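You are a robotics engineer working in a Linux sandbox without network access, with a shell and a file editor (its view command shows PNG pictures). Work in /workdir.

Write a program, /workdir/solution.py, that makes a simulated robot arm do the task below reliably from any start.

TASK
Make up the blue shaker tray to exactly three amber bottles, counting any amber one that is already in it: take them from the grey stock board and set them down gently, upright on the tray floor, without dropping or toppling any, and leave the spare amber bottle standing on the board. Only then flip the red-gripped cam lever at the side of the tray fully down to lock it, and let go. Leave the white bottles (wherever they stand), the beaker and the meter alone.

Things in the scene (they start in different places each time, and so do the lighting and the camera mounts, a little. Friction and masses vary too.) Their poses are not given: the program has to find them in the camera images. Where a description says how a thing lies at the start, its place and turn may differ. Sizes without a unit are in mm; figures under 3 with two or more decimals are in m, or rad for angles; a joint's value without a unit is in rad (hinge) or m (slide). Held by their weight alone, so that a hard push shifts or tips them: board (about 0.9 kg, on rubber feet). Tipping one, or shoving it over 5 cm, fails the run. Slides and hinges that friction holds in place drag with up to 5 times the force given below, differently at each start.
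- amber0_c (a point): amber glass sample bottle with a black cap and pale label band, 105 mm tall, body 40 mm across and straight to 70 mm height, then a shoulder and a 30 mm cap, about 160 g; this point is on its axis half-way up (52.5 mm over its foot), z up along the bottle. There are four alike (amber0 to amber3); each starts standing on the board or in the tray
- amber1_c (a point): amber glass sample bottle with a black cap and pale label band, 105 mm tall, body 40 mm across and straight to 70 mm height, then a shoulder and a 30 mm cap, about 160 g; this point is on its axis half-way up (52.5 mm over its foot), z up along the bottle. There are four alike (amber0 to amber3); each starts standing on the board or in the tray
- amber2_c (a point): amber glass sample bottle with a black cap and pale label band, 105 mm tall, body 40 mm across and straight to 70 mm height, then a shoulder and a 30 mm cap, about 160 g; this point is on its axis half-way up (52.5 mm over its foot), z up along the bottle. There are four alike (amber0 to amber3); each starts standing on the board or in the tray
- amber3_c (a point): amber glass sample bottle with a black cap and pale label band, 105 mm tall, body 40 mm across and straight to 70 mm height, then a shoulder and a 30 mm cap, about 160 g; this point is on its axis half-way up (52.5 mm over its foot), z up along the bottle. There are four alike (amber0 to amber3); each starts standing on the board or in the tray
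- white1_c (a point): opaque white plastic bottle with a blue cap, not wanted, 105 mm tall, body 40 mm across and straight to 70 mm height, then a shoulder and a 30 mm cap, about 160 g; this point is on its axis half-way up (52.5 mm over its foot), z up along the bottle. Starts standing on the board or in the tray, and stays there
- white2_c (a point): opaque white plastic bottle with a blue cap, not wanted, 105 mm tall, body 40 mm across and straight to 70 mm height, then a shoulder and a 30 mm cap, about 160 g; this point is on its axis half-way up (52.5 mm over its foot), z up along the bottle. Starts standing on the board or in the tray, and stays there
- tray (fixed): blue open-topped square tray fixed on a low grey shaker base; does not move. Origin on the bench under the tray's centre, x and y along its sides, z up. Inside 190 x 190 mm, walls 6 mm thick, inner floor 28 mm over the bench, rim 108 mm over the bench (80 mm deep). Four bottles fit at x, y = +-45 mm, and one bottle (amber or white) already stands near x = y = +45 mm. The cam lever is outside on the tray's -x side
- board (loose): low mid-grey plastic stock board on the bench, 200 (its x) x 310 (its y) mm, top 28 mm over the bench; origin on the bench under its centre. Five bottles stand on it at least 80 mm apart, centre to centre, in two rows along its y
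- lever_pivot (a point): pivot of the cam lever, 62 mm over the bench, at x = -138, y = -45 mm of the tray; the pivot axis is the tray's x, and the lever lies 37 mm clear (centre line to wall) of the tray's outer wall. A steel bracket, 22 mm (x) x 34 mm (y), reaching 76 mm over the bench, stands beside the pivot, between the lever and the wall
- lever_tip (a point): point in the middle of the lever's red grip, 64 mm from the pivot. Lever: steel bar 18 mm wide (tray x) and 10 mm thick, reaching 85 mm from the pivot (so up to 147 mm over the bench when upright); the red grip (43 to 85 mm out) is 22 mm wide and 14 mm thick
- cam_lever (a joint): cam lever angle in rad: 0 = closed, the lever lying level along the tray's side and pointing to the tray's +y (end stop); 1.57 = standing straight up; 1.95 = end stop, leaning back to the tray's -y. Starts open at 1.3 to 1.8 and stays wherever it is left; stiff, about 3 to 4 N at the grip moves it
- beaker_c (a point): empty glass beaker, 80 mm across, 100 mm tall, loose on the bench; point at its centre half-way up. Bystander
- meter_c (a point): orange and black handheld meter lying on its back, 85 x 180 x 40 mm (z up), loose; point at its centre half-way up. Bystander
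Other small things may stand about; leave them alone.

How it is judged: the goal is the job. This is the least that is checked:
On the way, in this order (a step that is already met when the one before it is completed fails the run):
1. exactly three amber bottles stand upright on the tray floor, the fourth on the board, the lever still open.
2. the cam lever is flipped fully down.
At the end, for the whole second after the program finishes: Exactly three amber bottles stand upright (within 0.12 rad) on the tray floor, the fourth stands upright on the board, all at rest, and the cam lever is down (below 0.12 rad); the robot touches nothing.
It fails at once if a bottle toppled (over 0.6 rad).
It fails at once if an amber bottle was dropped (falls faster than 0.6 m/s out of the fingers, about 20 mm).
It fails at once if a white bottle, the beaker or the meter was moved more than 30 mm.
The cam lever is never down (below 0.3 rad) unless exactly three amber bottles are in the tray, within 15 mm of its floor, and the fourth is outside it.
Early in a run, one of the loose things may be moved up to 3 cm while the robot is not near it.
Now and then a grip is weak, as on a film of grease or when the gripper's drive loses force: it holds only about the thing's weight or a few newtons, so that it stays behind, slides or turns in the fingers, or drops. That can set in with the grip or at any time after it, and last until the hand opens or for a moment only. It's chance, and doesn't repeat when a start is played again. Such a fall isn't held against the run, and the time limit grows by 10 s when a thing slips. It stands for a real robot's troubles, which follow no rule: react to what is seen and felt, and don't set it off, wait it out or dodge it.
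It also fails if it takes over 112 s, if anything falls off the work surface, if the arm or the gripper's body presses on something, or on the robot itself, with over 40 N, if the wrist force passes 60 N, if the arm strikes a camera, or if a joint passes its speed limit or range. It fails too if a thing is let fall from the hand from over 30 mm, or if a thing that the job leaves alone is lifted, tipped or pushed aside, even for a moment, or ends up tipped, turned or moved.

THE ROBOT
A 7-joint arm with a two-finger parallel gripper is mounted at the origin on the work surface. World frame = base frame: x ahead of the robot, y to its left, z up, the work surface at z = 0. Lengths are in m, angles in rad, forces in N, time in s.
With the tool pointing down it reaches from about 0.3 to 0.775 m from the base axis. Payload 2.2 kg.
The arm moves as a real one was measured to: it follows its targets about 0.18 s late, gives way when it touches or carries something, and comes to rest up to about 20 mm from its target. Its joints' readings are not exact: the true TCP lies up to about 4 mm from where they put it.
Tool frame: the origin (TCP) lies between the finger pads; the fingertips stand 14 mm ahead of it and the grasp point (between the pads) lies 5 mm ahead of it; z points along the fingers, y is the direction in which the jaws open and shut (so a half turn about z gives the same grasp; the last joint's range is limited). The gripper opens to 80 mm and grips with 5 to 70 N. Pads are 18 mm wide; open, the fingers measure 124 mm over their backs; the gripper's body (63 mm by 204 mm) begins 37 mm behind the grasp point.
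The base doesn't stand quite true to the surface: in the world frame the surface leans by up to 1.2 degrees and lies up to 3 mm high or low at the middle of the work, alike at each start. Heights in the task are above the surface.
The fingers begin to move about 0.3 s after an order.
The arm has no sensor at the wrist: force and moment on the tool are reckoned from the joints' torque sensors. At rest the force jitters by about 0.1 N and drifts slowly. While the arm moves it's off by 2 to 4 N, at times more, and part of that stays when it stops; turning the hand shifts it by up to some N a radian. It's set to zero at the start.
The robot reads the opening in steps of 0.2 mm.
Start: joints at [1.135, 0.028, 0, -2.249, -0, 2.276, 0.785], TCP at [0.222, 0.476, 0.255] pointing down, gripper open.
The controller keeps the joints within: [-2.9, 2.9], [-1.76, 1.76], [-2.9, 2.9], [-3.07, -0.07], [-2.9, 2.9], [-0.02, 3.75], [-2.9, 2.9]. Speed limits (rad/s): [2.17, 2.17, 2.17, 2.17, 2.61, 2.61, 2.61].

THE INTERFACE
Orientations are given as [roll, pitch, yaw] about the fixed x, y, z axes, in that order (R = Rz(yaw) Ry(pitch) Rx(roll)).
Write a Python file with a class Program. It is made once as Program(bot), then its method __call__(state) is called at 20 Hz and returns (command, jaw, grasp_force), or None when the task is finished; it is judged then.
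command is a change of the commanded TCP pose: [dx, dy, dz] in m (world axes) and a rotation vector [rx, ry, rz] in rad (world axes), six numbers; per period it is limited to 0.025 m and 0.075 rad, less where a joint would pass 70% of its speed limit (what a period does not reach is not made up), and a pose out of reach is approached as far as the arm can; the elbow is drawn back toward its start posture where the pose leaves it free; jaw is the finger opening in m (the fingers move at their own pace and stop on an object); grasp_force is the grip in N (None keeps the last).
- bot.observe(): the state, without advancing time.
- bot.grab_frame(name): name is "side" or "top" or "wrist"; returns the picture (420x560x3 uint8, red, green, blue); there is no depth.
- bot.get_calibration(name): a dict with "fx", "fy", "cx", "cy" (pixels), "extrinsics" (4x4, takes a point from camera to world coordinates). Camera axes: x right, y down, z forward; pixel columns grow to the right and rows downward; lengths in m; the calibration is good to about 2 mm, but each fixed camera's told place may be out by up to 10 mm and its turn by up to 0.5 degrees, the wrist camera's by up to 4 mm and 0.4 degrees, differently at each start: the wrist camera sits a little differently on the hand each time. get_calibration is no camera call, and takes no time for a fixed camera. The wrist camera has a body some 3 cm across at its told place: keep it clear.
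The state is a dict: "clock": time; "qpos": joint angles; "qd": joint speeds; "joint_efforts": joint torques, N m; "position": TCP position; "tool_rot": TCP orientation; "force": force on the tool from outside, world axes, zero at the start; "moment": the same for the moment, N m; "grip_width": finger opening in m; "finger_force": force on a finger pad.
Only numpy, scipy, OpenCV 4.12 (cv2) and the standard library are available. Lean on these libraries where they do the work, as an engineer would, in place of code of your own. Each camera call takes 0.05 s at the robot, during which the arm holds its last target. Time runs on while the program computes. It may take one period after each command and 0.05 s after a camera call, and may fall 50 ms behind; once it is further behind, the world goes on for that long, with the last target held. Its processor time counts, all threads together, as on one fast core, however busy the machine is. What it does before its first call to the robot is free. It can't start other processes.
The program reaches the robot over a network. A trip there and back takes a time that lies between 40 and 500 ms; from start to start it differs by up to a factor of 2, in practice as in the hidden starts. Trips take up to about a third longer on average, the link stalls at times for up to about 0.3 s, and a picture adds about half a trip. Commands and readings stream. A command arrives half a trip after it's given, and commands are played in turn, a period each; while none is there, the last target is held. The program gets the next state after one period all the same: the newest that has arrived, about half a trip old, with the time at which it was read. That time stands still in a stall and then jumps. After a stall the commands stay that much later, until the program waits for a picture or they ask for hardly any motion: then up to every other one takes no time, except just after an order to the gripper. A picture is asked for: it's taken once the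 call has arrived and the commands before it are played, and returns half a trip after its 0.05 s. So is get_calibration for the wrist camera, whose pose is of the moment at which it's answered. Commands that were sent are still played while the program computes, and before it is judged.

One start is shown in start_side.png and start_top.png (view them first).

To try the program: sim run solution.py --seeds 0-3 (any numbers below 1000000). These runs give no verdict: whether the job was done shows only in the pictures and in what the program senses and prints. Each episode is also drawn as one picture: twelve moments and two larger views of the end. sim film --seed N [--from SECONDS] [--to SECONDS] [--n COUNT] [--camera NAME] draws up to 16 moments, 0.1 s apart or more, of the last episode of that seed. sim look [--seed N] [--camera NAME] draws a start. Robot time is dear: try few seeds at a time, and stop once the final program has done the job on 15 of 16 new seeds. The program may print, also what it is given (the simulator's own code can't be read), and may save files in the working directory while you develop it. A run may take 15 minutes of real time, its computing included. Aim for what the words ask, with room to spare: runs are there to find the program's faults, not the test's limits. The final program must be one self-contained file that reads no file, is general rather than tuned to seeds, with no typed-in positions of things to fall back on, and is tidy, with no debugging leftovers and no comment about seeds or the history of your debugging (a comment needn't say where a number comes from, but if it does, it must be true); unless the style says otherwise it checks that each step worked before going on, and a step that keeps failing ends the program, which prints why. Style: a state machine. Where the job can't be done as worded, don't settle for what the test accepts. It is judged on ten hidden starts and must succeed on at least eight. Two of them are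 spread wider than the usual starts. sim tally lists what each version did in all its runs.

```bash
cd /workdir; ls -la; sim --help; nproc; python3 -c "import sys;print(sys.version)"
```

View /workdir/start_side.png

View /workdir/start_top.png

```text
total 584
drwxr-xr-x  3 agent agent   4096 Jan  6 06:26 .
drwxr-xr-x 23 root  root    4096 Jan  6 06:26 ..
drwxr-xr-x  2 agent agent   4096 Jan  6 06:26 pics
-rw-r--r--  1 agent agent 299682 Jan  1  1970 start_side.png
-rw-r--r--  1 agent agent 280840 Jan  1  1970 start_top.png
usage: sim [-h] {run,look,film,tally} ...

positional arguments:
  {run,look,film,tally}

options:
  -h, --help            show this help message and exit
4
3.13.15 (main, Aug  5 2026, 12:25:43) [GCC 15.3.0]
```

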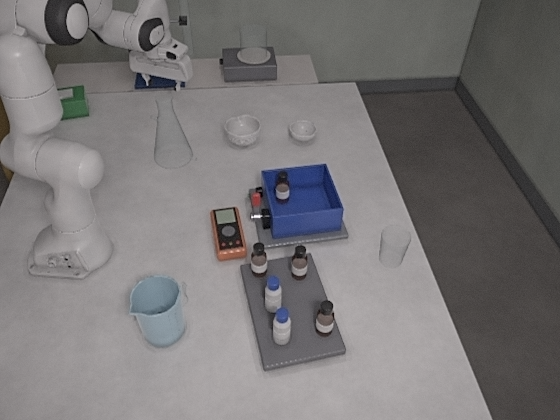

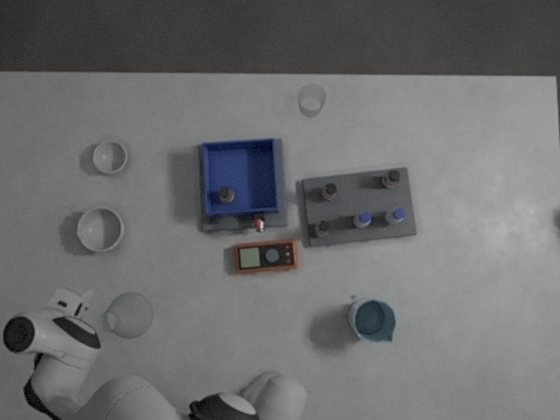

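```bash
cd /workdir; for c in run look film tally; do sim $c --help; done; ls pics; time sim look --seed 1; sim look --seed 1 --camera wrist; ls pics; python3 -c "import cv2,scipy,numpy;print(cv2.__version__,scipy.__version__,numpy.__version__)"; pip list 2>/dev/null
```

```text
usage: sim run [-h] [--seeds SEEDS] [--film] program

positional arguments:
  program

options:
  -h, --help     show this help message and exit
  --seeds SEEDS
  --film
usage: sim look [-h] [--seed SEED] [--camera CAMERA]

options:
  -h, --help       show this help message and exit
  --seed SEED
  --camera CAMERA
usage: sim film [-h] [--seed SEED] [--from START] [--to STOP] [--n N]
                [--camera CAMERA]

options:
  -h, --help       show this help message and exit
  --seed SEED
  --from START
  --to STOP
  --n N
  --camera CAMERA
usage: sim tally [-h] [program]

positional arguments:
  program

options:
  -h, --help  show this help message and exit
picture: /workdir/pics/look_1.png
picture: /workdir/pics/look_2.png
look_1.png
look_2.png
4.12.0 1.16.1 2.3.5

real	0m5.332s
user	0m0.032s
sys	0m0.016s
```

View /workdir/pics/look_1.png

View /workdir/pics/look_2.png

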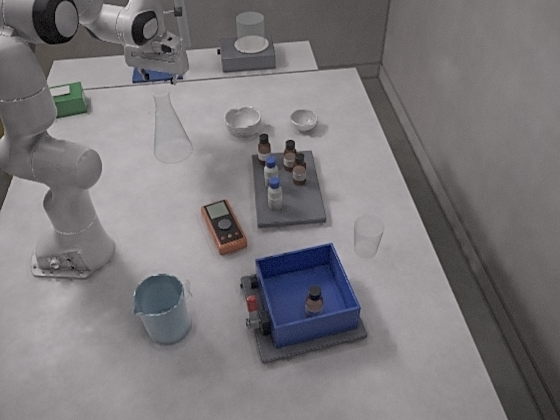

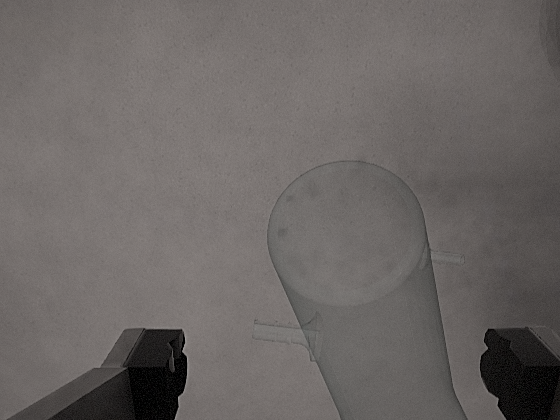

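```bash
cd /workdir; mkdir -p d; for s in $(seq 2 13); do p=$(sim look --seed $s --camera top | awk '{print $2}'); cp $p d/looktop_$s.png; done
python3 -c "
import cv2,numpy as np
im=[cv2.imread(f'd/looktop_{s}.png') for s in range(2,14)]
print(im[0].shape)
cv2.imwrite('d/m.png',np.vstack([np.hstack(im[i*3:i*3+3]) for i in range(4)]))"
```

View /workdir/d/m.png

```text
(420, 560, 3)
```

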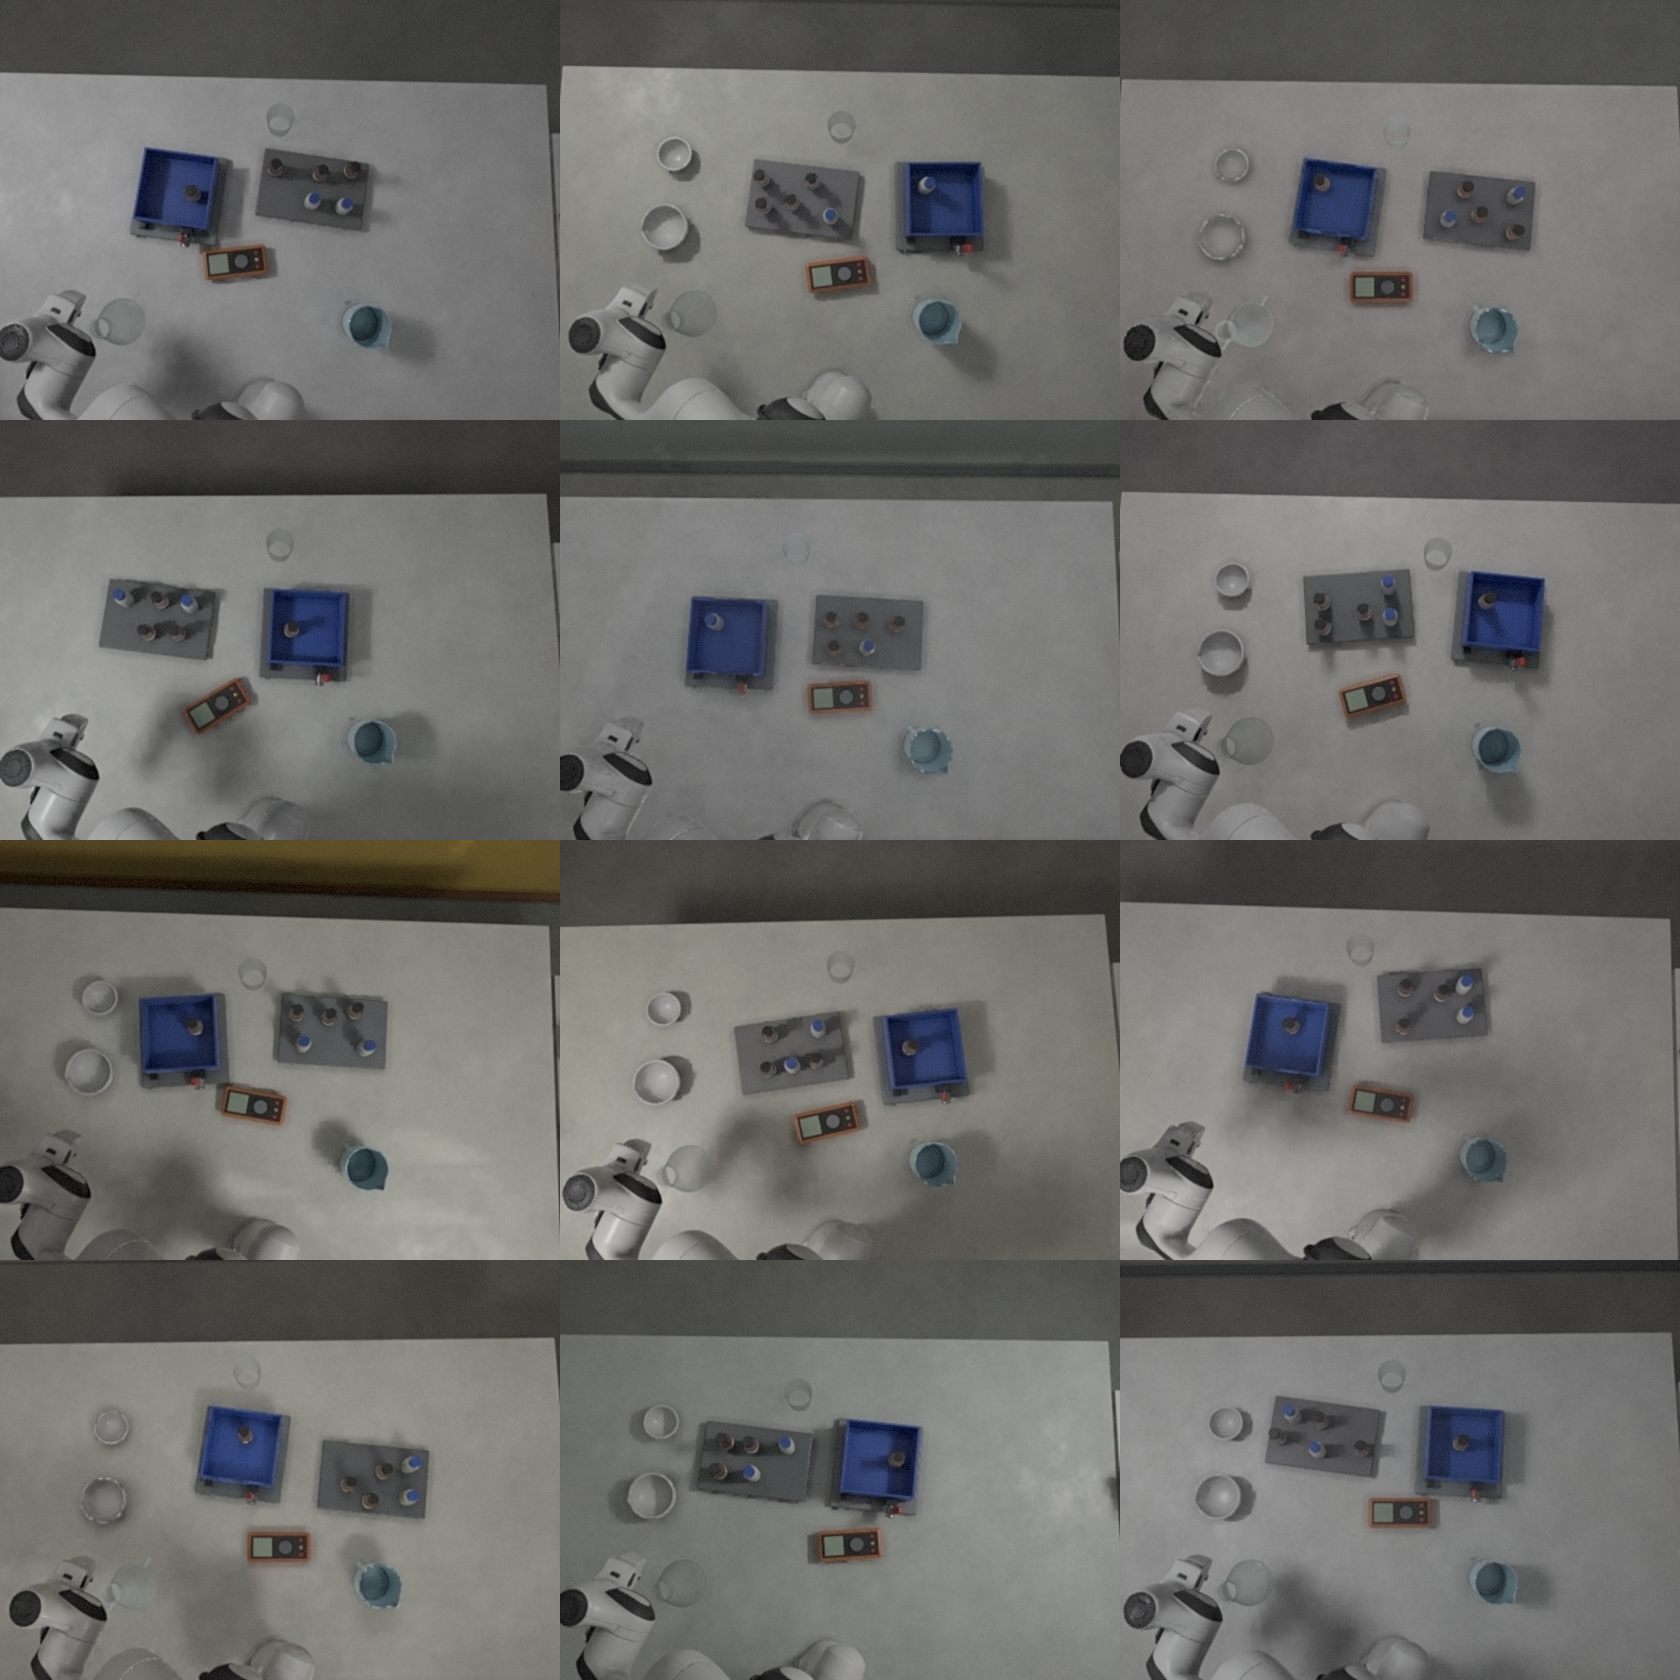

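```bash
cd /workdir; cat > probe.py <<'E'
import numpy as np, pickle, time, cv2
from scipy.spatial.transform import Rotation as Ro
class Program:
    def __init__(s,bot):
        s.bot=bot; s.log=[]; s.shots=[]; s.g=s.run(); s.jaw=0.08
    def __call__(s,st):
        s.st=st
        try: c=next(s.g)
        except StopIteration:
            pickle.dump((s.log,s.shots),open('/workdir/d/probe_%d.pkl'%(time.time()*1000),'wb')); return None
        s.log.append((st,s.p.copy(),s.R.as_matrix(),s.jaw))
        return c,s.jaw,20
    def shot(s,n):
        im=s.bot.grab_frame(n); c=s.bot.get_calibration(n); st=s.bot.observe()
        s.shots.append((n,im,c,st)); print(n,st['clock'],np.round(st['position'],4),np.round(s.p,4))
    def move(s,p,R,T,w=20):
        p0=s.p.copy();R0=s.R;rv=(R*R0.inv()).as_rotvec();n=int(T*20)
        for i in range(1,n+1):
            u=i/n;u=u**3*(10-15*u+6*u*u)
            pn=p0+(np.array(p)-p0)*u;Rn=Ro.from_rotvec(rv*u)*R0
            c=np.r_[pn-s.p,(Rn*s.R.inv()).as_rotvec()];s.p=pn;s.R=Rn
            yield c
        for i in range(w): yield np.zeros(6)
    def run(s):
        print(s.st)
        s.p=np.array(s.st['position']);s.R=Ro.from_euler('xyz',s.st['tool_rot'])
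        for n in('top','side','wrist'): s.shot(n); print(s.shots[-1][2])
        im=s.shots[0][1].astype(int);c=s.shots[0][2]
        m=((im[...,2]-im[...,0]>35)&(im[...,2]-im[...,1]>25)).astype(np.uint8)
        k,l,stt,cen=cv2.connectedComponentsWithStats(m);i=1+np.argmax(stt[1:,4]);u,v=cen[i]
        E=np.array(c['extrinsics']);d=E[:3,:3]@[(u-c['cx'])/c['fx'],(v-c['cy'])/c['fy'],1]
        t=E[:3,3]+d*(0.1-E[2,3])/d[2];print('tray',t)
        D=Ro.from_euler('xyz',[np.pi,0,0])
        yield from s.move(s.p+[0,0,0.08],s.R,0.7,0)
        by=t[1]-np.sign(t[1]+0.05)*0.33
        for p in ([t[0]-0.05,t[1],0.33],[t[0]-0.05,t[1],0.24],[t[0]-0.15,t[1],0.24],[t[0]-0.05,by,0.33],[t[0]-0.05,by,0.20]):
            yield from s.move(p,D,max(1,np.linalg.norm(p-s.p)/0.22)); s.shot('wrist')
        s.shot('top');s.shot('side')
        for j in (0.055,0.03,0.0):
            s.jaw=j
            yield from s.move(s.p,D,0.2);s.shot('wrist')
        for dd in ([0.003,0,0],[0.003,0,0],[0,0.003,0],[0,0.003,0],[0,0,0.003],[0,0,0.003]):
            yield from s.move(s.p+dd,D,0.1,14)
E
time sim run probe.py --seeds 2-3; ls d
```

```text
seed 2: ran (26.72 s)
  peaks (forces smoothed over 0.04 s; joint_speed as a share of its limit): {'wrist_N': 1.41, 'joint_speed': 0.3}
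  printed:
    {'clock': 0.0, 'qpos': array([ 1.13490383e+00,  3.23310349e-02,  1.02321985e-04, -2.24933819e+00,
           -2.08601176e-06,  2.27661679e+00,  7.85400747e-01]), 'qd': array([ 0.00144751,  0.00070487,  0.0011035 , -0.00235895,  0.00120756,
            0.00082311,  0.00020518]), 'joint_efforts': array([-4.31710717e-02, -3.02778212e+01, -1.42930678e-02,  2.13167200e+01,
            4.71364230e-01,  2.42154777e+00,  2.48540218e-02]), 'position': array([0.22138653, 0.4754378 , 0.25208564]), 'tool_rot': array([-3.14159095,  0.00505243,  1.13500373]), 'force': array([0., 0., 0.]), 'moment': array([ 0.00090878,  0.00474117, -0.00258222]), 'finger_force': 0.0, 'grip_width': 0.08058499999999999}
    top 0.1917 [0.2214 0.4754 0.2521] [0.2214 0.4754 0.2521]
    {'fx': 534.474274894205, 'fy': 534.474274894205, 'cx': 271.4940332330021, 'cy': 207.71007688937715, 'extrinsics': array([[ 1.38149878e-02, -9.90464634e-01,  1.37072812e-01,
             3.51619648e-01],
           [-9.99878849e-01, -1.46674426e-02, -5.21087293e-03,
            -8.28661869e-04],
           [ 7.17169295e-03, -1.36984218e-01, -9.90547268e-01,
             1.56791244e+00],
           [ 0.00000000e+00,  0.00000000e+00,  0.00000000e+00,
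             1.00000000e+00]])}
    side 0.45 [0.2214 0.4754 0.2521] [0.2214 0.4754 0.2521]
    {'fx': 504.88416169763485, 'fy': 504.88416169763485, 'cx': 281.73536162383056, 'cy': 206.0911992122314, 'extrinsics': array([[ 0.99332922, -0.07175742,  0.09026595,  0.43922975],
           [-0.11428541, -0.71689154,  0.68775385, -0.96604819],
           [ 0.01535945, -0.69348208, -0.72031014,  1.10092388],
           [ 0.        ,  0.        ,  0.        ,  1.        ]])}
    wrist 0.8583 [0.2214 0.4754 0.2521] [0.2214 0.4754 0.2521]
    {'fx': 403.76495737770773, 'fy': 403.76495737770773, 'cx': 285.52748212850156, 'cy': 210.1413052333804, 'extrinsics': array([[ 9.06664447e-01, -3.99025392e-01, -1.36887975e-01,
             2.36481406e-01],
           [-4.21852527e-01, -8.57477666e-01, -2.94571720e-01,
             5.45742596e-01],
           [ 1.63214493e-04,  3.24824244e-01, -9.45774383e-01,
             3.29838704e-01],
           [ 0.00000000e+00,  0.00000000e+00,  0.00000000e+00,
             1.00000000e+00]])}
    tray [0.60342897 0.25070877 0.1       ]
    wrist 4.7583 [0.5511 0.2501 0.325 ] [0.5534 0.2507 0.33  ]
    wrist 7.175 [0.5535 0.2516 0.2359] [0.5534 0.2507 0.24  ]
    wrist 9.575 [0.4563 0.2532 0.2359] [0.4534 0.2507 0.24  ]
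    wrist 12.5917 [ 0.55   -0.0769  0.3261] [ 0.5534 -0.0793  0.33  ]
    wrist 15.0 [ 0.5529 -0.0779  0.1953] [ 0.5534 -0.0793  0.2   ]
    top 15.2583 [ 0.5529 -0.0778  0.1953] [ 0.5534 -0.0793  0.2   ]
    side 15.525 [ 0.5529 -0.0778  0.1953] [ 0.5534 -0.0793  0.2   ]
    wrist 17.1417 [ 0.5531 -0.0772  0.195 ] [ 0.5534 -0.0793  0.2   ]
    wrist 18.7417 [ 0.5531 -0.0768  0.1949] [ 0.5534 -0.0793  0.2   ]
    wrist 20.4833 [ 0.5532 -0.0765  0.1949] [ 0.5534 -0.0793  0.2   ]
seed 3: ran (27.97 s)
  peaks (forces smoothed over 0.04 s; joint_speed as a share of its limit): {'wrist_N': 1.4, 'joint_speed': 0.32}
  printed:
    {'clock': 0.0, 'qpos': array([ 1.13490135e+00,  3.23305751e-02,  9.97696679e-05, -2.24933848e+00,
            4.13349750e-06,  2.27661340e+00,  7.85401553e-01]), 'qd': array([ 2.13429888e-04,  1.17147279e-03, -7.79892313e-04, -1.80848508e-03,
            6.21452585e-05, -1.20364501e-03, -1.03127107e-04]), 'joint_efforts': array([-3.89616422e-02, -3.02760507e+01, -1.21284052e-02,  2.13129336e+01,
            4.71256437e-01,  2.42395430e+00,  3.01391485e-02]), 'position': array([0.22138804, 0.47543624, 0.25208546]), 'tool_rot': array([-3.14158632,  0.00505566,  1.13499386]), 'force': array([0., 0., 0.]), 'moment': array([-0.0024016 , -0.00333865, -0.00510538]), 'finger_force': 0.0, 'grip_width': 0.08058499999999999}
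    top 0.1667 [0.2214 0.4754 0.2521] [0.2214 0.4754 0.2521]
    {'fx': 534.474274894205, 'fy': 534.474274894205, 'cx': 271.4940332330021, 'cy': 207.71007688937715, 'extrinsics': array([[ 0.02349527, -0.99356815,  0.11077143,  0.364184  ],
           [-0.99959904, -0.02159618,  0.01831309, -0.01737767],
           [-0.01580306, -0.11115728, -0.99367717,  1.56781136],
           [ 0.        ,  0.        ,  0.        ,  1.        ]])}
    side 0.4 [0.2214 0.4754 0.2521] [0.2214 0.4754 0.2521]
    {'fx': 504.88416169763485, 'fy': 504.88416169763485, 'cx': 281.73536162383056, 'cy': 206.0911992122314, 'extrinsics': array([[ 0.99369342, -0.07084794,  0.08691354,  0.42177352],
           [-0.11148653, -0.70722947,  0.6981384 , -0.95820577],
           [ 0.01200615, -0.70342522, -0.71066786,  1.06617109],
           [ 0.        ,  0.        ,  0.        ,  1.        ]])}
    wrist 0.75 [0.2214 0.4754 0.2521] [0.2214 0.4754 0.2521]
    {'fx': 403.76495737770773, 'fy': 403.76495737770773, 'cx': 285.52748212850156, 'cy': 210.1413052333804, 'extrinsics': array([[ 9.06664575e-01, -3.99025085e-01, -1.36888020e-01,
             2.36486883e-01],
           [-4.21852251e-01, -8.57477731e-01, -2.94571925e-01,
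             5.45742348e-01],
           [ 1.63158432e-04,  3.24824448e-01, -9.45774313e-01,
             3.29837505e-01],
           [ 0.00000000e+00,  0.00000000e+00,  0.00000000e+00,
             1.00000000e+00]])}
    tray [ 0.55288578 -0.30686468  0.1       ]
    wrist 6.5583 [ 0.5018 -0.3032  0.3251] [ 0.5029 -0.3069  0.33  ]
    wrist 8.9583 [ 0.5035 -0.3045  0.237 ] [ 0.5029 -0.3069  0.24  ]
    wrist 11.3083 [ 0.4071 -0.3052  0.2366] [ 0.4029 -0.3069  0.24  ]
    wrist 14.2667 [0.4987 0.0227 0.3266] [0.5029 0.0231 0.33  ]
    wrist 16.6167 [0.5017 0.0246 0.1965] [0.5029 0.0231 0.2   ]
    top 16.85 [0.5017 0.0245 0.1965] [0.5029 0.0231 0.2   ]
    side 17.075 [0.5017 0.0245 0.1965] [0.5029 0.0231 0.2   ]
    wrist 18.6333 [0.5017 0.0243 0.1964] [0.5029 0.0231 0.2   ]
    wrist 20.1917 [0.5017 0.0242 0.1964] [0.5029 0.0231 0.2   ]
    wrist 21.75 [0.5017 0.0241 0.1963] [0.5029 0.0231 0.2   ]
seed 2 drawn, picture: /workdir/pics/film_2_2.png
seed 3 drawn, picture: /workdir/pics/film_2_3.png
2 run
looktop_10.png
looktop_11.png
looktop_12.png
looktop_13.png
looktop_2.png
looktop_3.png
looktop_4.png
looktop_5.png
looktop_6.png
looktop_7.png
looktop_8.png
looktop_9.png
m.png
probe_1799216968061.pkl
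probe_1799216968597.pkl

real	0m39.503s
user	0m0.037s
sys	0m0.042s
```

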